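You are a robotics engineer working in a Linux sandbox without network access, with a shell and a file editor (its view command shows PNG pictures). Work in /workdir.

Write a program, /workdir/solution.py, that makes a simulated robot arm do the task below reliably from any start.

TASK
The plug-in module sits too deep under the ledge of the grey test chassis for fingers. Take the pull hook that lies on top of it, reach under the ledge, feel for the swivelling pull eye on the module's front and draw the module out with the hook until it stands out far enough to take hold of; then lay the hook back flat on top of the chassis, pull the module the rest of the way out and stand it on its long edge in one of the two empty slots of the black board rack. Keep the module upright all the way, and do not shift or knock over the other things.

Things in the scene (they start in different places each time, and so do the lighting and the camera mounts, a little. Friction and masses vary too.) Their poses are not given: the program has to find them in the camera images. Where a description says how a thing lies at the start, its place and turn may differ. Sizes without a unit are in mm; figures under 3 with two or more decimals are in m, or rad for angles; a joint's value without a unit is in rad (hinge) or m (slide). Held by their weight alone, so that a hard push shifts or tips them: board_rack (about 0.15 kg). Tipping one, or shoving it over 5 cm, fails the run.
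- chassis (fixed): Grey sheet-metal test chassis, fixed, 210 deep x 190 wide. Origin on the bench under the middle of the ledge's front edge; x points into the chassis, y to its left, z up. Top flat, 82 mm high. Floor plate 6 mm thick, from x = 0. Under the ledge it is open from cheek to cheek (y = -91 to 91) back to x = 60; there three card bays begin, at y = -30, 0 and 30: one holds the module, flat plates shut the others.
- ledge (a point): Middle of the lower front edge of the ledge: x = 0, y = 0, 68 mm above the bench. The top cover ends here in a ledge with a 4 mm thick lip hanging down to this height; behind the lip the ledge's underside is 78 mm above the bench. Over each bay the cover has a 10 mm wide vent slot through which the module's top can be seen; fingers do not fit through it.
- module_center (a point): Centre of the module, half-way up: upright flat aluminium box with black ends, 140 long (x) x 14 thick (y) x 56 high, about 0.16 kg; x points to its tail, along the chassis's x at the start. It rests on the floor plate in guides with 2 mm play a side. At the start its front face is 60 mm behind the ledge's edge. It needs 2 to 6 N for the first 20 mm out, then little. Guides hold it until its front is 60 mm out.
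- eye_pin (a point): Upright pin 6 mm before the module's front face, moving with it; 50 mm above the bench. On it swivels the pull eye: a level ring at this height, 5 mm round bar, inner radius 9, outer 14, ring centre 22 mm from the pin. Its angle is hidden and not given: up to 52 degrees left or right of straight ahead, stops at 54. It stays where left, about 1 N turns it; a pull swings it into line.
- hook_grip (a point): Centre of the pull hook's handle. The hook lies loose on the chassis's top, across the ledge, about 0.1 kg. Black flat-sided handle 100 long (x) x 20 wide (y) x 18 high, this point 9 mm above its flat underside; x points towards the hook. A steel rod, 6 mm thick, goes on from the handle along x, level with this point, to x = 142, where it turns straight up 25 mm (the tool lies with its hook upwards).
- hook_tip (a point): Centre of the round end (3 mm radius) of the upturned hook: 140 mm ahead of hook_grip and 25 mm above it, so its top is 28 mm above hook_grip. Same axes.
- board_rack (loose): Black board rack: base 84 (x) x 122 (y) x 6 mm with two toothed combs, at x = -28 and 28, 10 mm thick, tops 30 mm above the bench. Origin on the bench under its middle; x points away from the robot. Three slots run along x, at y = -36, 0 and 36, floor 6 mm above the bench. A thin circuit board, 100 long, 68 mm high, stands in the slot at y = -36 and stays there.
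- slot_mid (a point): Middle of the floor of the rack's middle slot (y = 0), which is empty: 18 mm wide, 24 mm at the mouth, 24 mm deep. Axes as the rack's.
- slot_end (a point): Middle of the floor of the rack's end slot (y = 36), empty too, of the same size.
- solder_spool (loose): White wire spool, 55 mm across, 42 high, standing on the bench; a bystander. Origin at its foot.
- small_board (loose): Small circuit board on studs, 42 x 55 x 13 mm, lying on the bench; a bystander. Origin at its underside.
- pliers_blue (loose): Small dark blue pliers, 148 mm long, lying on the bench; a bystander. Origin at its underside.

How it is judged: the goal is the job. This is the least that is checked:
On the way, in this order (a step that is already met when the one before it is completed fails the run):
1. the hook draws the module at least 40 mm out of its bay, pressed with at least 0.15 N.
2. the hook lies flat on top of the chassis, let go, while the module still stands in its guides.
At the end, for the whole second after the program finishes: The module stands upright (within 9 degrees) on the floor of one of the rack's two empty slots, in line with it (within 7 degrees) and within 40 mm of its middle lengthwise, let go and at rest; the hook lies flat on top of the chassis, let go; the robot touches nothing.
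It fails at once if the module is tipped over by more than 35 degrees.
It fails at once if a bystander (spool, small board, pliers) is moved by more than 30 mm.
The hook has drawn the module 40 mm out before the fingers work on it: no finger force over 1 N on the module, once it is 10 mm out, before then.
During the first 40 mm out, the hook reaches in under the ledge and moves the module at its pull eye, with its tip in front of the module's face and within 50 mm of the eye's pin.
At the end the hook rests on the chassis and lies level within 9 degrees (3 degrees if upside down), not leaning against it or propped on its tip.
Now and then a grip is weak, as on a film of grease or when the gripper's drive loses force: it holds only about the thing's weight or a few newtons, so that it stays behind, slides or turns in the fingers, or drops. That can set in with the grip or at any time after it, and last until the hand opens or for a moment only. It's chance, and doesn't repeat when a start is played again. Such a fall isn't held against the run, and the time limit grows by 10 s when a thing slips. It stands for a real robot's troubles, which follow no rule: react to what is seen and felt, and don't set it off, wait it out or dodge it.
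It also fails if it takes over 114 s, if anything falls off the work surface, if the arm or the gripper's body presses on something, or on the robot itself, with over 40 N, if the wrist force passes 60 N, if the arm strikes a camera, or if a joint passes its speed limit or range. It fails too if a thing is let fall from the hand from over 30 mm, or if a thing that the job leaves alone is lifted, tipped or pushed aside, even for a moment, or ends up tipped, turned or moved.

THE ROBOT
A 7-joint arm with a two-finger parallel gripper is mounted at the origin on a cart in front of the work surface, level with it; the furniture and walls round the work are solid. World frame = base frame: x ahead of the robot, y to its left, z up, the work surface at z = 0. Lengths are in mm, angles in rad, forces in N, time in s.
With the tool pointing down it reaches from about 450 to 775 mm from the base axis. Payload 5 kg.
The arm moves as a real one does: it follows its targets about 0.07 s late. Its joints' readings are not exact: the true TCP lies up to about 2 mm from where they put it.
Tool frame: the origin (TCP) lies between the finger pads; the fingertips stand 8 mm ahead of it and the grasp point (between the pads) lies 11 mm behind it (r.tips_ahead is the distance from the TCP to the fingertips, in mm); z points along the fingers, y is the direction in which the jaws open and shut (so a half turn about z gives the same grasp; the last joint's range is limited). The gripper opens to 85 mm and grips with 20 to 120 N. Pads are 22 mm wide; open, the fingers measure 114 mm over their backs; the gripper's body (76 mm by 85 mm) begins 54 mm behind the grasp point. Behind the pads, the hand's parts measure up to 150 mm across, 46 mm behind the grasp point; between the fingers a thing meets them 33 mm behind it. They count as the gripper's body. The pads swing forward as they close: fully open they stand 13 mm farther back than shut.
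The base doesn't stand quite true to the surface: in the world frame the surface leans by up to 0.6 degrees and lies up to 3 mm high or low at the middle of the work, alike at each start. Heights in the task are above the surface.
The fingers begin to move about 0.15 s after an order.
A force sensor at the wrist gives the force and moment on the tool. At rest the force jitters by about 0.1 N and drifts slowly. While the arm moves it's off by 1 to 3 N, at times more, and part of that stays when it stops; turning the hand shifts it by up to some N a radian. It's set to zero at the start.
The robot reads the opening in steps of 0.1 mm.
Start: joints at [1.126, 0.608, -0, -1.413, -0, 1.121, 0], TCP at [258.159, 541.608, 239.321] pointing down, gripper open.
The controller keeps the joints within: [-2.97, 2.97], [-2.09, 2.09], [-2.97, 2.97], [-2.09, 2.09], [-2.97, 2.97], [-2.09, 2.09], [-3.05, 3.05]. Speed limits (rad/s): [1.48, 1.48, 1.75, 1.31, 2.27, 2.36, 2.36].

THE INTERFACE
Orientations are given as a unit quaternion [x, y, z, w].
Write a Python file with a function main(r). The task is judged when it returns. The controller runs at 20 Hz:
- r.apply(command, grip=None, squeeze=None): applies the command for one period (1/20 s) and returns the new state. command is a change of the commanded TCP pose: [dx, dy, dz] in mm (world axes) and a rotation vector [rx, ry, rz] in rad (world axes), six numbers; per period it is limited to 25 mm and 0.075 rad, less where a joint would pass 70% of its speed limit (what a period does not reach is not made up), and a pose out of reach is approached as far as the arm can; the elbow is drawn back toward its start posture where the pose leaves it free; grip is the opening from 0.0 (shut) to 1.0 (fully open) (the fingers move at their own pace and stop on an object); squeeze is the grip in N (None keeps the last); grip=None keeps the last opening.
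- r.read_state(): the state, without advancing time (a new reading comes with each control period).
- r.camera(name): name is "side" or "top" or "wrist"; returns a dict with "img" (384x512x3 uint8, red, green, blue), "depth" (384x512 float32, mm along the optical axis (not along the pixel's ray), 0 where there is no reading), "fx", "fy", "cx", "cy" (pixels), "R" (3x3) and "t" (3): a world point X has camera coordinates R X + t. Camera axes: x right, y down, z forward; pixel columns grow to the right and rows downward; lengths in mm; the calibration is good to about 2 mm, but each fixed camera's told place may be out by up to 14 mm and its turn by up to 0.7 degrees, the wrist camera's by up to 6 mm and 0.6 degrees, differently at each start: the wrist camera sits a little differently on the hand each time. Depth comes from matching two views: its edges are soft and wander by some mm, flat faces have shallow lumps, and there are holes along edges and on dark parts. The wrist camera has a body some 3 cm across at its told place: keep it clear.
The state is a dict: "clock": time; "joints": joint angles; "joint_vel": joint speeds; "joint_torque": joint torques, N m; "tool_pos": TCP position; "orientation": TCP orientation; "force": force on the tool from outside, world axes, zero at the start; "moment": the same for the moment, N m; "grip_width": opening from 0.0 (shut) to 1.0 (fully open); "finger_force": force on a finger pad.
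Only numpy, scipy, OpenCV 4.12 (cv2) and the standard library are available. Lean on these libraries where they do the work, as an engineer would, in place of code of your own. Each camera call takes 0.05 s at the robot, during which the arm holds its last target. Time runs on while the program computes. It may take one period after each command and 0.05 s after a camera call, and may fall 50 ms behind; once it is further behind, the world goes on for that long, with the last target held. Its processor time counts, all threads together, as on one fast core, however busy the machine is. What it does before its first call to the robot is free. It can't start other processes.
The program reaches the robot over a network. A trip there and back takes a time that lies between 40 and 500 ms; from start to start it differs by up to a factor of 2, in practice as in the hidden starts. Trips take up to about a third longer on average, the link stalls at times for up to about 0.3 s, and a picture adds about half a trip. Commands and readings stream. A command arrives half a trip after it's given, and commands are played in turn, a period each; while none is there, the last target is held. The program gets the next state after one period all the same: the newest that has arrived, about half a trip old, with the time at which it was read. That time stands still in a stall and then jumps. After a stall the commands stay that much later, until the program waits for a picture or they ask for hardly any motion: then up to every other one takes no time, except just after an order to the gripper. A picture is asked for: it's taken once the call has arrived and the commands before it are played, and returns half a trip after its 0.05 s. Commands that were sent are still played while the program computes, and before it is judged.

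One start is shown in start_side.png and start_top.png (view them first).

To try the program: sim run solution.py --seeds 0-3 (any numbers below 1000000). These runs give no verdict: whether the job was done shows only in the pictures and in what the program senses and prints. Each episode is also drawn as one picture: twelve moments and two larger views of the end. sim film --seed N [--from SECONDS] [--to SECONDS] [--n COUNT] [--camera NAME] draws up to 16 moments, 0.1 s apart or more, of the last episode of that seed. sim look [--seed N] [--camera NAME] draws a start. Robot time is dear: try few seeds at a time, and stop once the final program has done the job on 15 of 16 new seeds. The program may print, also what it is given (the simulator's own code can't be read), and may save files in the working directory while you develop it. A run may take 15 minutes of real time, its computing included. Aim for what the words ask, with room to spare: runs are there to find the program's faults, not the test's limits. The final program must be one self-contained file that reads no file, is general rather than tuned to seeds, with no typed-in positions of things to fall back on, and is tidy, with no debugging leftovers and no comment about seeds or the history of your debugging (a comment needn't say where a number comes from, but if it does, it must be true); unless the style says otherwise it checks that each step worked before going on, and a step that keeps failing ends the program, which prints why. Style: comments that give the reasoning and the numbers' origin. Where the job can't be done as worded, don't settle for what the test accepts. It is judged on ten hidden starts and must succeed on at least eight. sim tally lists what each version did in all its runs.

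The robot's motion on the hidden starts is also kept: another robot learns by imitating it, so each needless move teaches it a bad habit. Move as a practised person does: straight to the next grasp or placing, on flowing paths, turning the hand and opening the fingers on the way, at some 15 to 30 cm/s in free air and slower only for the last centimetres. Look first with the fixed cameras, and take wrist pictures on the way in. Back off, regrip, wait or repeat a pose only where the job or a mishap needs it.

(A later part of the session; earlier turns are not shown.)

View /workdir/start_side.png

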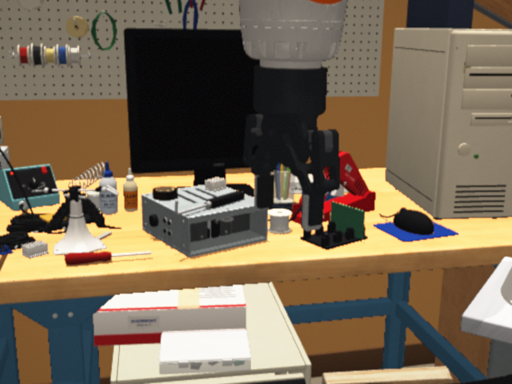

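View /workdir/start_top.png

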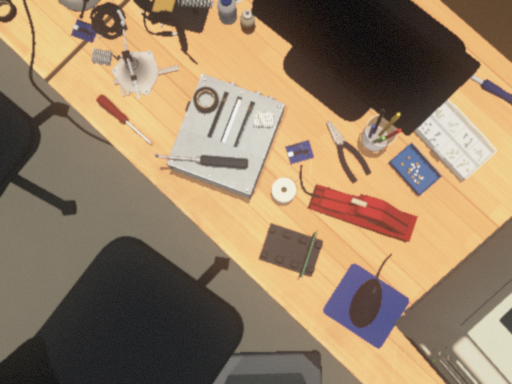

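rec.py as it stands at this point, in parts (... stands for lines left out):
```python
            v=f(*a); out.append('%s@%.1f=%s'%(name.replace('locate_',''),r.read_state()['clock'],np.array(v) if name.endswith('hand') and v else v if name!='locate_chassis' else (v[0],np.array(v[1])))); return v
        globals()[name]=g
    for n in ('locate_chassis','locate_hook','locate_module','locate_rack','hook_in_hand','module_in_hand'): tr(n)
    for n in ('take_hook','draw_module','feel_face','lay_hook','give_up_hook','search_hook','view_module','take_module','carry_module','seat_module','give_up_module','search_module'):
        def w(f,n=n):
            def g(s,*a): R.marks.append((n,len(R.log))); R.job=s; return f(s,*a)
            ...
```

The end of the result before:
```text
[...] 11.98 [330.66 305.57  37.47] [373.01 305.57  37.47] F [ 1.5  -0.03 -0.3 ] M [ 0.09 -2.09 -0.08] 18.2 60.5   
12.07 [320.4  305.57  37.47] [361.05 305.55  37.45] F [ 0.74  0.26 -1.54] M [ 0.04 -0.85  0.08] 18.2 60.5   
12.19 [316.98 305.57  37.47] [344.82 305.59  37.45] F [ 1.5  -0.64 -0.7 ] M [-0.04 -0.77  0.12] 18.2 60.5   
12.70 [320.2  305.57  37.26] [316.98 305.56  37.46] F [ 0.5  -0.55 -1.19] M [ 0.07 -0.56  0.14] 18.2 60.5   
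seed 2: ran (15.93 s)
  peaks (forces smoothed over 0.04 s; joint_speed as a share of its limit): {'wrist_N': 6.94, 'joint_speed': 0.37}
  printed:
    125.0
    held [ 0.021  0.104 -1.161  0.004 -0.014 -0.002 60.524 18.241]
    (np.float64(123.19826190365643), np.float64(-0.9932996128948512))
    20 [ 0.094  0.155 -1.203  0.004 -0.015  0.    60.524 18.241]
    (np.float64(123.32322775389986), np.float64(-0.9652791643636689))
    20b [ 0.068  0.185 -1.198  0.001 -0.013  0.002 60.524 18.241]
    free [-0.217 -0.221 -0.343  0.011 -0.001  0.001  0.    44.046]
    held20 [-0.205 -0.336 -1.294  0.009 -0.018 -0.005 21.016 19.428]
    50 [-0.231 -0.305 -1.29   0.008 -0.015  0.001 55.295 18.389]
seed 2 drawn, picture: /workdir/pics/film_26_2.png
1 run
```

```bash
cd /workdir; sed '/^def main/,$d' solution.py | sed 's/^FIRM, GENTLE = 60.0/FIRM, GENTLE = 20.0/; s/^HOOK_GRIP_X = 15.0/HOOK_GRIP_X = 4.0/; s/^HOOK_GRIP_Z = 2.5/HOOK_GRIP_Z = 7.5/' > run.py; cat >> run.py <<'E'
def main(r):
    np.set_printoptions(precision=1,suppress=True)
    j=Job(r); j.find_things(); a=j.arm
    j.take_hook(); a.move(leg(a.frame(),(0,0,8),50)); F=[]
    def w(): F.append((a.state['force'][2],a.state['finger_force']))
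    a.move(leg(a.frame(),(0,0,-13.5),40),stop_if=w)
    for i in range(12): a.step(); w()
    print(np.array(F).T); a.release()
E
sim run run.py --seeds 6-8
```

```text
seed 6: ran (8.49 s)
  peaks (forces smoothed over 0.04 s; joint_speed as a share of its limit): {'wrist_N': 58.8, 'joint_speed': 0.39}
  printed:
    [[-1.2 -2.  -1.6 -1.  -0.3 -0.  -0.3 -1.1 -1.4 -0.1 46.4 51.3 50.6 61.7
      58.5 57.4 57.1 57.  57.  57. ]
     [22.7 22.7 22.7 22.7 22.7 22.7 22.7 22.7 22.7 22.7 28.5 29.1 30.4 33.4
      32.6 32.5 32.5 32.5 32.5 32.5]]
seed 7: stopped at 6.11 s: the force at the wrist passed 60 N (6.11 s)
  peaks (forces smoothed over 0.04 s; joint_speed as a share of its limit): {'wrist_N': 60.98, 'joint_speed': 0.41}
seed 8: stopped at 6.34 s: the force at the wrist passed 60 N (6.34 s)
  peaks (forces smoothed over 0.04 s; joint_speed as a share of its limit): {'wrist_N': 61.19, 'joint_speed': 0.46}
seed 6 drawn, picture: /workdir/pics/film_29_6.png
seed 7 drawn, picture: /workdir/pics/film_29_7.png
seed 8 drawn, picture: /workdir/pics/film_29_8.png
3 run
```

```bash
cd /workdir; python3 - <<'E'
s=open('solution.py').read()
a=s.index("FACE_OUT = "); b=s.index("class Failure")
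s=s[:a]+'''FACE_OUT = -52.0              # drawn out: 8 short of where the guides let go
FACE_ENOUGH = -38.0           # from here on the pads find 23 mm of module beside the ledge
MODULE_LONG, MODULE_THICK, MODULE_HIGH = 140.0, 14.0, 56.0
SLOT_Y = 36.0                 # the end slot: farthest from the board that stays in the rack

# Hook (origin at the handle's centre).
HANDLE_LONG, HANDLE_WIDE, HANDLE_HIGH = 100.0, 20.0, 18.0
TIP_X, TIP_TOP = 140.0, 28.0
TIP_LEAD = 34.0               # a pulling tip runs this far before the face: pin 6, ring 22, play 6

# Heights of the hook's top.  The eye's bar fills 47.5 to 52.5.
TOP_LYING = HANDLE_HIGH / 2 + TIP_TOP
TOP_UNDER = 42.0              # 5.5 below the eye, rod 5 above the floor plate
TOP_SWEEP = 55.0              # the straight part of the upright meets the bar
TOP_HOOKED = 61.0             # 8.5 through the eye, 7 below the ledge's lip
TOP_TRAVEL = 143.0            # the handle's underside passes 24 above the lid

# Grips.  Things are lifted only at their balance point, where a weak grip cannot swing them.
HOOK_GRIP_X = 3.0             # the hook's balance point, from the wrist moment while holding it
HOOK_GRIP_Z = 2.5             # TCP above the handle's centre: fingertips 3.5 above its support
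LEDGE_CLEAR = -26.0           # x of the TCP that keeps the finger links off the ledge
PULL_GRIP_Z = 37.0            # TCP above the module's underside: the hand's wide parts clear the lid
CARRY_GRIP_Z = 26.0           # the pads lie on the module with their whole length
CARRY_Z = 50.0                # the module's underside passes 8 above the spool, 20 above the combs
LET_GO_GAP = 1.5              # a gripped thing does not give way, so stop just short of its support
SQUEEZE = 60.0
FULL_OPEN, OPEN, AJAR = 85.0, 44.0, 32.0

# Motion.
DT = 0.05
FAST = 260.0                  # mm/s; keeps the joints under the controller's 70 % limit
ACCEL = 700.0                 # mm/s^2
YAW_ARM = 190.0               # 1 rad of turn counts as this much path: 1.4 rad/s at FAST
NEAREST = 418.0               # from the base axis; the elbow's range ends at about 410
TRIES = 5


'''+s[b:]
a=s.index("def hook_in_hand"); 
s=s[:a]+'''def hook_in_hand(picture):
    """The hook's tip: how far ahead of the TCP, its top's height above it, and the droop (rad).

    None if the hand is empty.
    """
    x, z = midline(picture).T
    if len(x) < 200:
        return None
    # The handle ends where black turns to steel: at the threshold between the two shades.
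    shade = picture.sample(picture.brightness(), np.stack([x, 0 * x, z], -1)[None])[0]
    black = shade < np.sqrt(np.nanpercentile(shade, 3) * np.nanpercentile(shade, 90))
    order = np.argsort(x)
    handle_end = x[order][np.cumsum(np.where(black[order], 1, -1)).argmax()]
    # Take off the handle's half height and the rod's radius to get the hook's axis; the
    # ferrule in between (about 10 long in the pictures) is left out.
    clear = (x < handle_end - 4) | (x > handle_end + 14)
    droop, axis_z = fit_line(x[clear], (z + np.where(x < handle_end, HANDLE_HIGH / 2, 3))[clear])
    rod = TIP_X - HANDLE_LONG / 2
    return (handle_end + rod * np.cos(droop) + TIP_TOP * np.sin(droop),
            -axis_z - handle_end * np.tan(droop) - rod * np.sin(droop) + TIP_TOP * np.cos(droop), droop)


def module_in_hand(picture):
    """The TCP's height above the module's underside and the droop (rad); None if the hand is empty."""
    x, z = midline(picture).T
    ahead = (x > 15) & (x < 55)
    if ahead.sum() < 100:
        return None
    droop, top_z = fit_line(x[ahead], z[ahead])
    return top_z + MODULE_HIGH, droop


# ---------------------------------------------------------------------------- motion

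# A straight stretch that takes the working point to p and turns the hand to yaw; its far
# corner is rounded over blend mm.
Leg = namedtuple("Leg", "p yaw speed blend")


def leg(frame, local, speed=FAST, blend=0.0):
    p = frame.world(local)
    bearing = np.arctan2(p[1], p[0])            # the last joint is centred when the hand points outward
    return Leg(p, bearing + wrap(frame.yaw - bearing), speed, blend)


def trajectory(start, legs):
    """Poses (x, y, z, yaw), one per period and from rest to rest, and the leg each belongs to."""
    scale = np.array([1, 1, 1, YAW_ARM])
    corners = [np.r_[l.p, l.yaw] * scale for l in legs]
    points, numbers = [start[None] * scale], [[0]]
    for i, corner in enumerate(corners):
        following = min(i + 1, len(legs) - 1)
        back, on = points[-1][-1] - corner, corners[following] - corner
        back_length, on_length = np.linalg.norm(back) + 1e-9, np.linalg.norm(on) + 1e-9
        cut = min(legs[i].blend, back_length, on_length * (1 if i == len(legs) - 2 else 0.6))
        enter, leave = corner + back * cut / back_length, corner + on * cut / on_length
        line = np.linspace(corner + back, enter, int(2 * back_length) + 2)
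        t = np.linspace(0, 1, int(3 * cut) + 2)[:, None]
        points += [line, (1 - t) ** 2 * enter + 2 * t * (1 - t) * corner + t ** 2 * leave]
        numbers += [np.full(len(line), i), np.where(t[:, 0] < 0.5, i, following)]
    points, numbers = np.concatenate(points), np.concatenate(numbers)
    distinct = np.r_[True, np.linalg.norm(np.diff(points, axis=0), axis=1) > 1e-4]
    points, numbers = points[distinct], numbers[distinct]
    if len(points) < 3:
        return points[-1:] / scale, numbers[-1:]

    # The fastest speeds that keep to ACCEL in the bends, in speeding up and in slowing down.
    steps = np.diff(points, axis=0)
    ds = np.linalg.norm(steps, axis=1)
    bend = 2 * np.linalg.norm(np.diff(steps / ds[:, None], axis=0), axis=1) / (ds[1:] + ds[:-1])
    squared = np.minimum(np.array([l.speed for l in legs])[numbers] ** 2, np.r_[0, ACCEL / (bend + 1e-9), 0])
    gain = 2 * ACCEL * np.r_[0, np.cumsum(ds)]
    squared = np.minimum.accumulate(squared - gain) + gain
    squared = np.minimum.accumulate((squared + gain)[::-1])[::-1] - gain
    speed = np.sqrt(np.maximum(squared, 0))
    times = np.r_[0, np.cumsum(2 * ds / (speed[1:] + speed[:-1]))]
    ticks = np.linspace(0, times[-1], int(np.ceil(times[-1] / DT)) + 1)[1:]
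    poses = np.stack([np.interp(ticks, times, column) for column in points.T], 1) / scale
    # Steps that the arm cannot take are not made up, so never ask for a pose out of reach.
    poses[:, :2] *= np.maximum(1, NEAREST / np.linalg.norm(poses[:, :2], axis=1))[:, None]
    return poses, numbers[np.searchsorted(times, ticks).clip(max=len(times) - 1)]


class Arm:
    """The robot with its hand pointing down.

    Legs are given for a working point: the TCP while the hand is empty, else a point of the
    thing held.  When that thing shifts in the fingers, the same legs still do the same job.
    """

    def __init__(self, robot):
        self.robot, self.state = robot, robot.read_state()
        axes = Rotation.from_quat(self.state["orientation"]).as_matrix()
        self.pose = np.r_[self.state["tool_pos"], np.arctan2(axes[1, 0], axes[0, 0])]     # as commanded
        self.point = np.zeros(3)    # the working point from the TCP: ahead, to the left, up
        self.orders = {}            # for the gripper; they go out with the next step
        self.mount = self.in_tool = None
        self.thing_width = self.grip_width = self.grip_force = 0.0

    def calibrate_camera(self):
        axes = Rotation.from_quat(self.state["orientation"]).as_matrix()
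        told = Picture(self.robot.camera("wrist")).in_frame(axes, self.state["tool_pos"])
        self.mount = mount_error(told)
        self.in_tool = told.remounted(self.mount)

    def look(self):
        """One wrist picture, in the world frame and in the tool frame."""
        raw = self.robot.camera("wrist")
        return Picture(raw).remounted(self.mount), Picture(raw, self.in_tool.R, self.in_tool.t)

    def frame(self, measured=False):
        """The frame of the working point, as commanded or as last read."""
        return Frame(self.state["tool_pos"] if measured else self.pose[:3], self.pose[3]).child(self.point)

    def step(self, pose=None):
        change = np.zeros(4) if pose is None else pose - self.pose
        self.state = self.robot.apply([*change[:3], 0, 0, change[3]], **self.orders)
        self.pose, self.orders = self.pose + change, {}

    def wait(self, seconds):
        for _ in range(round(seconds / DT)):
            self.step()

    def move(self, *legs, stop_if=lambda: False):
        """Follow the legs, braking along the path once stop_if holds; returns the legs left."""
        for_tcp = [l._replace(p=Frame(l.p, l.yaw).world(-self.point)) for l in legs]
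        poses, numbers = trajectory(self.pose, for_tcp)
        for i, pose in enumerate(poses):
            self.step(pose)
            if stop_if():
                for ahead in (0.7, 1.1, 1.25):
                    self.step(np.array([np.interp(i + ahead, np.arange(len(poses)), c) for c in poses.T]))
                return list(legs[numbers[i]:])
        return []

    def width(self):
        return self.state["grip_width"] * FULL_OPEN

    def open(self, width):
        self.orders["grip"] = width / FULL_OPEN
        self.point = np.zeros(3)

    def release(self, width=OPEN):
        self.open(width)
        self.wait(0.25)             # the fingers begin to move after 0.15 s

    def grasp(self, width, point):
        """Close on a thing of that width, whose working point then lies at point."""
        self.orders = {"grip": 0.0, "squeeze": SQUEEZE}
        for _ in range(round(2.0 / DT)):
            before = self.width()
            self.step()
            if self.width() < width - 5 or self.state["finger_force"] > 0.7 * SQUEEZE and before - self.width() < 0.15:
                break
        self.thing_width, self.point = width, np.array(point, float)
        self.note_grip()
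        if abs(self.width() - width) > 3 or self.weak():        # the pads give by 1 to 2 mm
            self.release()
            raise Mishap("the fingers did not get a firm hold")

    def note_grip(self):
        self.grip_width, self.grip_force = self.width(), self.state["finger_force"]

    def lost(self):
        return self.width() < self.thing_width - 5

    def weak(self):
        return self.state["finger_force"] < 0.6 * SQUEEZE

    def faltered(self):
        """A sound grip reads the same throughout; even a brief slip leaves the opening 0.3 mm off."""
        return abs(self.width() - self.grip_width) > 0.25 or self.state["finger_force"] < 0.6 * self.grip_force


# ---------------------------------------------------------------------------- the job

class Job:
    def __init__(self, robot):
        self.arm = Arm(robot)
        self.chassis = self.rack = self.bay = None
        self.rack_side = None       # sign of the rack's y seen from the chassis; the bench is deeper there
        self.hook = None            # where the hook lies, if that is known
        self.rest = None            # where it is laid back
        self.droop = 0.0            # of the hook in the fingers
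        self.module = None          # foot of the module's front face, if that is known
        self.face = FACE_HOME       # the module's face is at this x or deeper in

    def run(self):
        self.find_things()
        for work, name in ((self.hook_work, "drawing the module with the hook"),
                           (self.module_work, "standing the module in the rack")):
            for _ in range(TRIES):
                try:
                    work()
                    break
                except Mishap as mishap:
                    print(f"mishap while {name}: {mishap}")
            else:
                raise Failure(f"{name} went wrong {TRIES} times")

    def find_things(self):
        top = Picture(self.arm.robot.camera("top"))
        self.arm.calibrate_camera()
        rough, hook, rack = survey(top)
        self.arm.open(OPEN)
        self.arm.move(self.hook_viewpoint(Frame([*hook.p[:2], LID_Z + HANDLE_HIGH / 2], hook.yaw)))
        picture, _ = self.arm.look()
        self.chassis, in_vents = locate_chassis(picture, rough)
        self.bay = BAYS[np.argmax(in_vents + vent_brightness(top, rough))]
        self.rack = self.chassis.child((*rough.local(rack.p)[:2], 0), rack.yaw - rough.yaw)
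        self.rack_side = np.sign(rough.local(rack.p)[1])
        self.hook = locate_hook(picture, self.chassis)
        # The hook goes back across the ledge as it lay, behind the hand that takes the
        # module (38 past LEDGE_CLEAR) and with its handle in that hand's picture.
        side = np.sign(wrap(hook.yaw - rough.yaw))
        self.rest = self.chassis.child((45, self.bay / 2 - 30 * side, LID_Z + HANDLE_HIGH / 2), side * np.pi / 2)

    def to(self, x, y, z, speed=FAST, blend=0.0):
        """The leg to a place given in the chassis's frame, with the hand pointing into it."""
        return leg(self.chassis, (x, y, z), speed, blend)

    def where(self, measured=False):
        return self.chassis.local(self.arm.frame(measured).p)

    def vertically(self, z, speed=200.0, blend=20.0):
        """The leg straight up or down to z above the bench."""
        return leg(self.arm.frame(), (0, 0, z - self.where()[2]), speed, blend)

    def rise(self, z):
        """Legs that bring the working point up to z, if it is lower."""
        return [self.vertically(z)] if self.where()[2] < z else []

    # ------------------------------------------------------------------------ hook
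    # While the hook is held, the working point is the top of its tip.

    def hook_work(self):
        """Get the module standing out and the hook lying on the lid, whichever is still to do."""
        if self.hook is None:
            self.search_hook()
        if not self.module_stands_out():
            self.take_hook()
            self.draw_module()
            self.lay_hook(self.unhook())
        elif not self.hook_on_lid():
            self.take_hook()
            self.lay_hook(self.withdraw() + [self.lift(self.outside())])
        self.view_module()
        if not self.hook_on_lid():
            raise Mishap("the hook does not lie on the lid")
        if not self.module_stands_out():
            raise Mishap("the module does not stand out far enough")

    def hook_on_lid(self):
        return self.hook is not None and self.chassis.local(self.hook.p)[2] > LID_Z

    def module_stands_out(self):
        return self.module is not None and self.chassis.local(self.module.p)[0] < FACE_ENOUGH

    @staticmethod
    def hook_viewpoint(hook):
        """From here the wrist camera sees the whole hook, and most of the lid around it."""
        return leg(hook, (45, 0, 112))

    def take_hook(self):
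        # Hold the handle forward of its balance point only if the pull would else end out of reach.
        for grip_x in np.arange(HOOK_GRIP_X, 38, 2):
            hand = self.chassis.world((FACE_OUT - TIP_LEAD - TIP_X + grip_x, self.bay, 0))
            if np.hypot(*hand[:2]) > NEAREST + 3:
                break
        hook, self.hook, self.droop = self.hook, None, 0.0
        # Stay above the lid until over the handle, should that lie on the bench.
        above = max(30, LID_Z + 25 - self.chassis.local(hook.p)[2])
        self.arm.move(leg(hook, (grip_x, 0, above), 220, 12), leg(hook, (grip_x, 0, 15), 200),
                      leg(hook, (grip_x, 0, HOOK_GRIP_Z), 100))
        self.arm.grasp(HANDLE_WIDE, (TIP_X - grip_x, 0, TIP_TOP - HOOK_GRIP_Z))

    def measure_hook(self, after_falter=False):
        """Take the hook's place in the fingers from a picture."""
        seen = hook_in_hand(self.arm.look()[1])
        if after_falter:
            self.arm.step()
            self.arm.note_grip()
        if seen is None or self.arm.lost():
            self.arm.release()
            raise Mishap("the hook left the fingers")
        self.arm.point[0], self.arm.point[2], self.droop = seen

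    def check_hook(self, after_falter=False):
        """Measure the hook, and put it down for a fresh grip unless it is fit for work.

        Tip up, the handle's end would touch the bench (5 mm in 190); tip down, the eye could
        slide off.  Sunk by over 7, less than half of the handle is left between the pads.
        """
        self.measure_hook(after_falter)
        ahead, _, up = self.arm.point
        sunk = TIP_TOP - HOOK_GRIP_Z - up - ahead * self.droop
        nearly_out = min(self.face, self.where()[0] + TIP_LEAD) < -25         # no room for a fresh grip
        if not nearly_out and (self.arm.weak() or not -0.026 < self.droop < 0.09 or sunk > 7 or ahead > TIP_X + 25):
            self.put_hook_down()
            raise Mishap("the hook slipped in the fingers")

    def carry_hook(self, *legs, stop_if=lambda: False):
        """Follow the legs, looking at the hook whenever the grip falters; False if stop_if ended it."""
        while legs:
            legs = self.arm.move(*legs, stop_if=lambda: self.arm.faltered() or stop_if())
            # Pulled this far, the module may have come along.
            x, _, top = self.where()
            if TOP_SWEEP + 2 < top < TOP_HOOKED + 1 and self.arm.frame().R[:, 0] @ self.chassis.R[:, 0] > 0.999:
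                self.face = min(self.face, x + TIP_LEAD)
            if legs and not self.arm.faltered() and stop_if():
                return False
            if legs:
                self.check_hook(after_falter=True)
        return True

    def outside(self):
        """An x for the tip that is clear of both the ledge and the eye, which reaches 42 before the face."""
        return max(min(-28, self.face - 52), FACE_OUT - TIP_LEAD)

    def withdraw(self):
        """Legs that take the hook out from under the ledge, if it is there."""
        x, y, top = self.where()
        if top > LID_Z or x < -15 or abs(y) > LID_WIDE / 2:
            return []
        return [self.vertically(TOP_UNDER, 80, 3), leg(self.arm.frame(), (self.outside() - x, 0, TOP_UNDER - top), 150, 10)]

    def lift(self, withdrawn_to):
        """The leg straight up to travelling height, from here or from the end of withdraw."""
        legs = self.withdraw()
        start = Frame(legs[-1].p, legs[-1].yaw) if legs else self.arm.frame()
        return leg(start, (0, 0, TOP_TRAVEL - self.chassis.local(start.p)[2]), 180, 22)

    def draw_module(self):
        # Come in beside the eye, which reaches 31 to either side: on the rack's side, over
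        # the deeper bench, unless the bay is next to the rack.
        side = -self.rack_side if self.bay * self.rack_side > 0 else self.rack_side
        beside, disturbed = self.bay + 40 * side, self.face < FACE_HOME
        y, top = (self.bay, TOP_UNDER) if disturbed else (beside, TOP_SWEEP)
        way = self.withdraw() or [self.lift(0), self.to(self.outside(), y, TOP_TRAVEL, FAST, 45)]
        self.carry_hook(*way, self.to(self.outside(), y, top, 220))
        self.check_hook()
        way = self.feel_face(beside) if disturbed else []
        face = self.face

        # The eye's angle is unknown, so feel across its whole swing with the upright.  The
        # stroke slants outward to push square to the swing, and ends 17 (the eye's radius
        # and the rod's) from where the eye's centre is at 45 degrees.  The eye is then
        # between 45 and 52 degrees, short of its stop and known to 2 mm, wherever it was.
        sweep = [self.to(face - 15, beside, TOP_SWEEP, 150, 8),
                 self.to(face - 27, self.bay + 0.5 * side, TOP_SWEEP, 70, 1)]
        # Dip under the bar and come up through the ring, 22 from the pin at 46 degrees.
        eye_x, eye_y = face - 21.3, self.bay - 15.8 * side
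        hook_in = [self.to(face - 28, self.bay + 3 * side, TOP_UNDER, 70, 3),
                   self.to(eye_x, eye_y, TOP_UNDER, 70, 3),
                   self.to(eye_x, eye_y, TOP_HOOKED, 50, 4)]
        # Swing the eye into line and pull, slowly until the late readings can tell how it goes.
        end = FACE_OUT - TIP_LEAD
        pull = [self.to(face - 31, self.bay - 8 * side, TOP_HOOKED, 50, 8),
                self.to(face - 40, self.bay, TOP_HOOKED, 50, 8),
                self.to(max(face - TIP_LEAD - 48, end + 1), self.bay, TOP_HOOKED, 50),
                self.to(end, self.bay, TOP_HOOKED, 140)]

        # The module needs 2 N or more for 20 mm, then little.  That fall in drag proves the
        # catch: a missed eye gives no drag, a slipping handle an even one.
        tight, loose = [], []

        def no_breakaway():
            x, _, top = self.where(measured=True)
            out = FACE_HOME - TIP_LEAD - x
            if top > TOP_HOOKED - 2 and face > FACE_HOME - 5:
                if 7 < out < 16:
                    tight.append(self.drag())
                elif out > 27 and len(loose) < 3:
                    loose.append(self.drag())
            return len(loose) == 3 and len(tight) > 0 and np.median(tight) - np.median(loose) < 0.45

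        if not self.carry_hook(*way, *sweep, *hook_in, *pull, stop_if=no_breakaway):
            self.measure_hook()
            self.put_hook_down()
            raise Mishap("the module was not felt to come loose")
        self.measure_hook()

    def drag(self):
        """Force on the hook's tip along the chassis's x, plus an offset.

        The moment is much steadier than the force reading; the sensor sits about 0.16 m
        above the eye (the ratio of the two in recorded pulls).
        """
        return -(self.arm.state["moment"] @ self.chassis.R[:, 1]) / 0.16

    def feel_face(self, beside):
        """Find a module that an earlier try may have moved; returns legs to beside it.

        The tip creeps in below the eye until it is felt to push the module.  Felt or not,
        the face is then at the tip, as the creep ends just short of the face at home.
        """
        self.carry_hook(self.to(self.face - 12, self.bay, TOP_UNDER, 120))
        self.arm.wait(0.5)
        free = self.drag()
        self.arm.move(self.to(FACE_HOME - 6, self.bay, TOP_UNDER, 25),
                      stop_if=lambda: self.arm.lost() or free - self.drag() > 0.6)
        pushed_to = self.where()[0] + 3
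        self.face = pushed_to if pushed_to < FACE_HOME - 3.5 else FACE_HOME
        return [self.to(self.face - 15, self.bay, TOP_UNDER, 100, 5), self.to(self.face - 22, beside, TOP_UNDER, 120, 4),
                self.to(self.face - 22, beside, TOP_SWEEP, 80, 4)]

    def top_over(self, support):
        """Height of the hook's top at which its lowest point is just above that support."""
        return support + TOP_LYING + LET_GO_GAP + (TIP_X + HANDLE_LONG / 2) * max(0, -self.droop)

    def unhook(self):
        """Legs that ease the pull, dip out of the eye and rise beside it, away from the robot."""
        x, low = FACE_OUT - TIP_LEAD + 5, max(TOP_UNDER - 1, self.top_over(0) - 1)
        y = max((self.bay - 32, self.bay + 32), key=lambda y: np.hypot(*self.chassis.world((x, y, 0))[:2]))
        return [self.to(x, self.bay, TOP_HOOKED, 70, 3), self.to(x, self.bay, low, 90, 3),
                self.to(x, y, low, 150, 12), self.to(x, y, TOP_TRAVEL + 5, FAST, 55)]

    def lay_hook(self, way):
        """Take the hook along the way to its resting place and let go.

        A weak grip is no reason to give up here: the lid is where it would be put down anyway.
        """
        while True:
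            z = self.top_over(-HANDLE_HIGH / 2)
            down = [leg(self.rest, (TIP_X, 0, z + 30), FAST, 20), leg(self.rest, (TIP_X, 0, z + 8), 120),
                    leg(self.rest, (TIP_X, 0, z), 40)]
            left = self.arm.move(*way, *down, stop_if=self.arm.faltered)
            if not left:
                break
            way = left[:-len(down)]
            self.measure_hook(after_falter=True)
        self.arm.release()

    def put_hook_down(self):
        """Lay the hook on the nearest safe place, so as to take it afresh."""
        hand_x, _, hand_z = self.chassis.local(self.arm.pose[:3])
        x, y, _ = self.where()
        if hand_x > 20:
            self.arm.move(self.vertically(self.top_over(LID_Z), 40), stop_if=self.arm.lost)
        elif hand_z > LID_Z + 15:
            self.lay_hook(self.rise(TOP_TRAVEL))
            return
        else:
            # The bench ends close before the chassis.  With the tip well inside, on the
            # rack's side and clear of the module, the hook's weight is over the bench.
            spot, low = 48 * self.rack_side, max(TOP_UNDER, self.top_over(0))
            self.arm.move(self.to(x, y, low, 100, 3), self.to(x, spot, low, 100, 8), self.to(45, spot, low, 100, 3),
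                          self.to(45, spot, self.top_over(0), 30), stop_if=self.arm.lost)
        self.arm.release()

    def search_hook(self):
        """Look for the hook: where the hand let go, then before the ledge, then on the lid."""
        hand = self.arm.frame().child((0, 0, -self.where()[2]))
        height = LID_Z + (100 if self.where()[0] > -30 else 60)
        for view in (leg(hand, (25, 0, height)), self.to(-90, 0, 210), self.hook_viewpoint(self.rest)):
            self.arm.move(*self.rise(LID_Z + 45), view)
            picture, _ = self.arm.look()
            self.hook = locate_hook(picture, self.chassis)
            self.module = locate_module(picture, self.chassis) or self.module
            if self.hook is not None:
                return
        raise Failure("the hook is nowhere to be seen")

    def view_module(self):
        """On the way to the module, check both that it stands out and that the hook lies."""
        self.arm.move(*self.rise(LID_Z + 45), self.to(LEDGE_CLEAR, self.bay, LID_Z + 50))
        picture, _ = self.arm.look()
        self.hook, self.module = locate_hook(picture, self.chassis), locate_module(picture, self.chassis)
        # Less than 30 of it would be mostly hidden behind the ledge's edge.
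        self.face = max(self.face, -30) if self.module is None else self.chassis.local(self.module.p)[0] - 4

    # ------------------------------------------------------------------------ module
    # While the module is held, the working point is the middle of its underside.

    def module_work(self):
        if self.module is None:
            self.search_module()
            if self.module_in_slot():
                return
        module, self.module = self.module, None
        middle = module.child((MODULE_LONG / 2, 0, 0))
        tail_x, tail_y, _ = self.chassis.local(module.world((MODULE_LONG, 0, 0)))
        if tail_x > -5 and abs(tail_y) < LID_WIDE / 2:
            middle = self.pull_module_clear(middle)
            way = []
        else:
            way = [leg(middle, (0, 0, MODULE_HIGH + 40), 220, 12)]
        self.arm.move(*way, leg(middle, (0, 0, CARRY_GRIP_Z), 150))
        self.arm.grasp(MODULE_THICK, (0, 0, -CARRY_GRIP_Z))
        self.carry_module(middle)
        self.seat_module()
        if not self.module_in_slot():
            raise Mishap("the module does not stand in the slot")

    def pull_module_clear(self, middle):
        """Pull the module out by its front and stand it before the chassis; returns where.

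        Only the front can be reached at first.  Lifted there, 44 from its balance point, the
        module would swing down at the briefest slip, so this grip keeps it on the floor.
        """
        x, y, z = self.chassis.local(middle.p)
        in_guides = x + MODULE_LONG / 2 > FACE_HOME + 8
        if in_guides:
            # It sits a little askew in its guides; closing on the bay's line straightens it.
            y, z = self.bay, FLOOR_Z
            middle = self.chassis.child((x, y, z))
        behind = max(0, x - LEDGE_CLEAR)
        self.arm.move(leg(middle, (-behind, 0, MODULE_HIGH + 40), 220, 12), leg(middle, (-behind, 0, MODULE_HIGH), 220),
                      leg(middle, (-behind, 0, PULL_GRIP_Z), 120))
        self.arm.grasp(MODULE_THICK, (behind, 0, -PULL_GRIP_Z))
        # Straight back until the tail is 15 out of the guides, then bearing toward the rack,
        # where the bench is deeper, until it is 12 clear of the floor plate.
        free_x, clear_x, clear_y = FACE_HOME - 15 - MODULE_LONG / 2, -12 - MODULE_LONG / 2, 50 * self.rack_side
        stand = self.chassis.child((clear_x, clear_y, 0))
        stopped = self.arm.move(self.to(min(x, free_x), y, z + 0.7, 150, 8), self.to(clear_x, clear_y, z + 0.7, 150, 4),
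                                leg(stand, (0, 0, LET_GO_GAP), 40), stop_if=self.arm.faltered)
        self.arm.release(AJAR)
        if stopped:
            raise Mishap("the grip faltered in pulling the module")
        return stand

    def measure_module(self, in_tool):
        """Take the module's height in the fingers from a picture; False if it is unfit to carry."""
        seen = module_in_hand(in_tool)
        if seen is None or self.arm.lost():
            self.arm.release()
            raise Mishap("the module left the fingers")
        height, droop = seen
        self.arm.point[2] = -height - MODULE_LONG / 2 * abs(np.sin(droop))      # its lower end counts
        return not self.arm.weak() and height < CARRY_GRIP_Z + 15 and abs(droop) < 0.15

    def move_module(self, *legs, insist=False):
        """Follow the legs, looking at the module whenever the grip falters; False if it gave up."""
        while legs:
            legs = self.arm.move(*legs, stop_if=self.arm.faltered)
            if legs:
                _, in_tool = self.arm.look()
                self.arm.step()
                self.arm.note_grip()
                if not self.measure_module(in_tool) and not insist:
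                    return False
        return True

    def carry_module(self, stand):
        """Lift the module and take the rack's picture on the way, where the module hides none of it."""
        view = self.rack.child((-25, SLOT_Y + 60, CARRY_Z))
        up = leg(stand, (0, 0, CARRY_Z), 150, 12)
        way = [up]
        tail_x = self.chassis.local(view.world((MODULE_LONG / 2, 0, 0)))[0]
        corner_y = (LID_WIDE / 2 + 22) * self.rack_side
        if tail_x > -12 and (corner_y - self.where()[1]) * self.rack_side > 0:
            way.append(self.to(-14 - MODULE_LONG / 2, corner_y, CARRY_Z, 160, 25))      # round the chassis's corner
        if self.move_module(*way, leg(view, (0, 0, 0), 160)):
            picture, in_tool = self.arm.look()
            self.rack = locate_rack(picture, self.rack)
            if self.measure_module(in_tool):
                return
        # Back to where it stood, which is known to be free, for a fresh grip.
        back = leg(stand, (0, 0, max(LET_GO_GAP, self.where()[2])), 120, 8)
        self.move_module(back, leg(stand, (0, 0, LET_GO_GAP), 60), insist=True)
        self.arm.release()
        raise Mishap("the module slipped in the fingers")

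    def seat_module(self):
        # The combs' tops are 24 above the slot's floor: be in line 8 before that.  The
        # fingers, at the rack's middle, pass between the combs.
        slot = self.rack.child((0, SLOT_Y, FLOOR_Z))
        self.move_module(leg(slot, (0, 0, CARRY_Z - FLOOR_Z), 160, 12), leg(slot, (0, 0, 8), 90),
                         leg(slot, (0, 0, LET_GO_GAP), 35), insist=True)
        self.arm.release(AJAR)
        self.arm.move(leg(slot, (0, 0, MODULE_HIGH + 45), 200))
        self.module = locate_module(self.arm.look()[0], self.chassis)

    def module_in_slot(self):
        if self.module is None:
            return False
        x, y, z = self.rack.local(self.module.world((MODULE_LONG / 2, 0, 0)))
        return abs(x) < 30 and abs(y - SLOT_Y) < 5 and abs(z - FLOOR_Z) < 4 and abs(wrap(self.module.yaw - self.rack.yaw)) < 0.08

    def search_module(self):
        hand = self.arm.frame().child((0, 0, -self.where()[2]))
        self.arm.open(OPEN)
        self.arm.move(*self.rise(LID_Z + 20), leg(hand, (20, 0, 160)))
        self.module = locate_module(self.arm.look()[0], self.chassis)
        if self.module is None:
            raise Failure("the module no longer stands upright where it was let go")


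def main(r):
    try:
        Job(r).run()
    except Failure as failure:
        print(f"stopped: {failure}")
    else:
        print("done: the module stands in the rack and the hook lies on the chassis")
'''
s=s.replace('''    """(slope, z at x = 0), little swayed by stray points."""''','''    """A line's angle and its z at x = 0, little swayed by stray points."""''').replace("return dz / dx, z0 - x0 * dz / dx","return np.arctan(dz / dx), z0 - x0 * dz / dx")
s=s.replace("self.lift(self.outside())","self.lift()").replace("self.lift(0)","self.lift()").replace("def lift(self, withdrawn_to)","def lift(self)")
open('solution.py','w').write(s)
s=open('rec.py').read()
s=s.replace("('take_hook','draw_module','feel_face','lay_hook','give_up_hook','search_hook','view_module','take_module','carry_module','seat_module','give_up_module','search_module')","('take_hook','draw_module','feel_face','lay_hook','put_hook_down','search_hook','view_module','pull_module_clear','carry_module','seat_module','search_module')")
s=s.replace("    finally:\n","""    finally:
        j=getattr(R,'job',None)
        if j and j.module: out.append('END %s %.1f'%(j.rack.local(j.module.world((70,0,0))),np.degrees(wrap(j.module.yaw-j.rack.yaw))))
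        ff=np.array([l[2]['finger_force'] for l in R.log]); ww=np.array([l[2]['grip_width'] for l in R.log]); 
""")
open('rec.py','w').write(s)
E
cat solution.py rec.py > run.py; sim run run.py --seeds 0-3
```

```text
seed 0: ran (24.57 s)
  peaks (forces smoothed over 0.04 s; joint_speed as a share of its limit): {'wrist_N': 7.04, 'joint_speed': 0.51}
  printed:
    mishap while standing the module in the rack: the fingers did not get a firm hold
    stopped: the module no longer stands upright where it was let go
    log 140527 bay -30.0 chassis@3.6=((606.0 120.1 2.4 | -23.06), array([0.7 , 0.22, 0.  ])); hook@3.6=(632.1 73.5 93.4 | 53.22); hook_in_hand@7.6=[135.4   25.77  -0.  ]; hook_in_hand@12.1=[135.63  25.63  -0.  ]; hook@17.9=(630.3 60.9 93.4 | 66.74); module@17.9=(545.4 116.0 8.4 | -25.20); module@23.2=None
seed 1: ran (33.64 s)
  peaks (forces smoothed over 0.04 s; joint_speed as a share of its limit): {'wrist_N': 6.5, 'joint_speed': 0.51}
  printed:
    mishap while standing the module in the rack: the module does not stand in the slot
    mishap while standing the module in the rack: the fingers did not get a firm hold
    done: the module stands in the rack and the hook lies on the chassis
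    log 139440 bay 0.0 chassis@3.8=((636.4 141.8 2.5 | -5.80), array([0.41, 0.72, 0.25])); hook@3.8=(674.8 119.2 93.5 | 82.52); hook_in_hand@8.3=[134.69  26.34  -0.  ]; hook_in_hand@12.8=[134.71  26.28  -0.  ]; hook@18.7=(678.6 108.2 93.5 | 84.16); module@18.7=(583.4 142.3 9.1 | -3.17); rack@25.0=(523.5 -31.1 2.5 | -32.21); module_in_hand@25.0=[25.53  0.01]; module@27.6=(567.6 -146.3 4.7 | 57.68); module@32.2=(502.3 24.9 7.9 | -32.47); END [22.2  35.77  5.43] -0.3
seed 2: ran (35.91 s)
  peaks (forces smoothed over 0.04 s; joint_speed as a share of its limit): {'wrist_N': 7.32, 'joint_speed': 0.51}
  printed:
    mishap while drawing the module with the hook: the hook left the fingers
    mishap while drawing the module with the hook: the hook slipped in the fingers
    done: the module stands in the rack and the hook lies on the chassis
    log 143213 bay -30.0 chassis@3.8=((612.8 118.4 2.0 | -21.58), array([0.65, 0.26, 0.02])); hook@3.8=(637.9 63.4 93.0 | 67.00); hook_in_hand@6.1=[134.63   8.93  -0.01]; hook@7.5=(636.6 63.5 93.0 | 66.72); module@7.5=None; hook_in_hand@9.8=[135.48  26.54  -0.01]; hook@11.7=(634.4 65.9 93.0 | 65.58); module@11.7=None; hook_in_hand@15.9=[134.7   26.32  -0.01]; hook_in_hand@20.5=[134.74  26.37  -0.01]; hook@26.3=(639.0 60.2 93.0 | 68.33); module@26.3=(553.8 113.0 8.1 | -23.57); rack@31.9=(461.1 -70.0 2.0 | -21.38); module_in_hand@31.9=[25.45 -0.  ]; module@34.5=(409.6 -12.9 7.2 | -20.93); END [ 1.29 34.96  5.19] 0.5
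seed 3: ran (28.33 s)
  peaks (forces smoothed over 0.04 s; joint_speed as a share of its limit): {'wrist_N': 6.57, 'joint_speed': 0.53}
  printed:
    done: the module stands in the rack and the hook lies on the chassis
    log 142530 bay 30.0 chassis@3.7=((621.2 132.7 2.0 | -12.72), array([0.28, 0.11, 0.97])); hook@3.7=(661.2 85.3 93.0 | 92.40); hook_in_hand@8.2=[135.6   26.61  -0.01]; hook_in_hand@12.7=[135.63  26.5   -0.  ]; hook@18.5=(662.5 108.7 93.0 | 77.71); module@18.5=(575.7 167.2 9.1 | -8.57); rack@24.4=(453.5 -82.8 2.0 | -31.13); module_in_hand@24.4=[25.17  0.01]; module@26.9=(416.0 -18.4 7.3 | -31.72); END [ 4.66 35.01  5.34] -0.6
seed 0 drawn, picture: /workdir/pics/film_33_0.png
seed 1 drawn, picture: /workdir/pics/film_33_1.png
seed 2 drawn, picture: /workdir/pics/film_33_2.png
seed 3 drawn, picture: /workdir/pics/film_33_3.png
4 run
```

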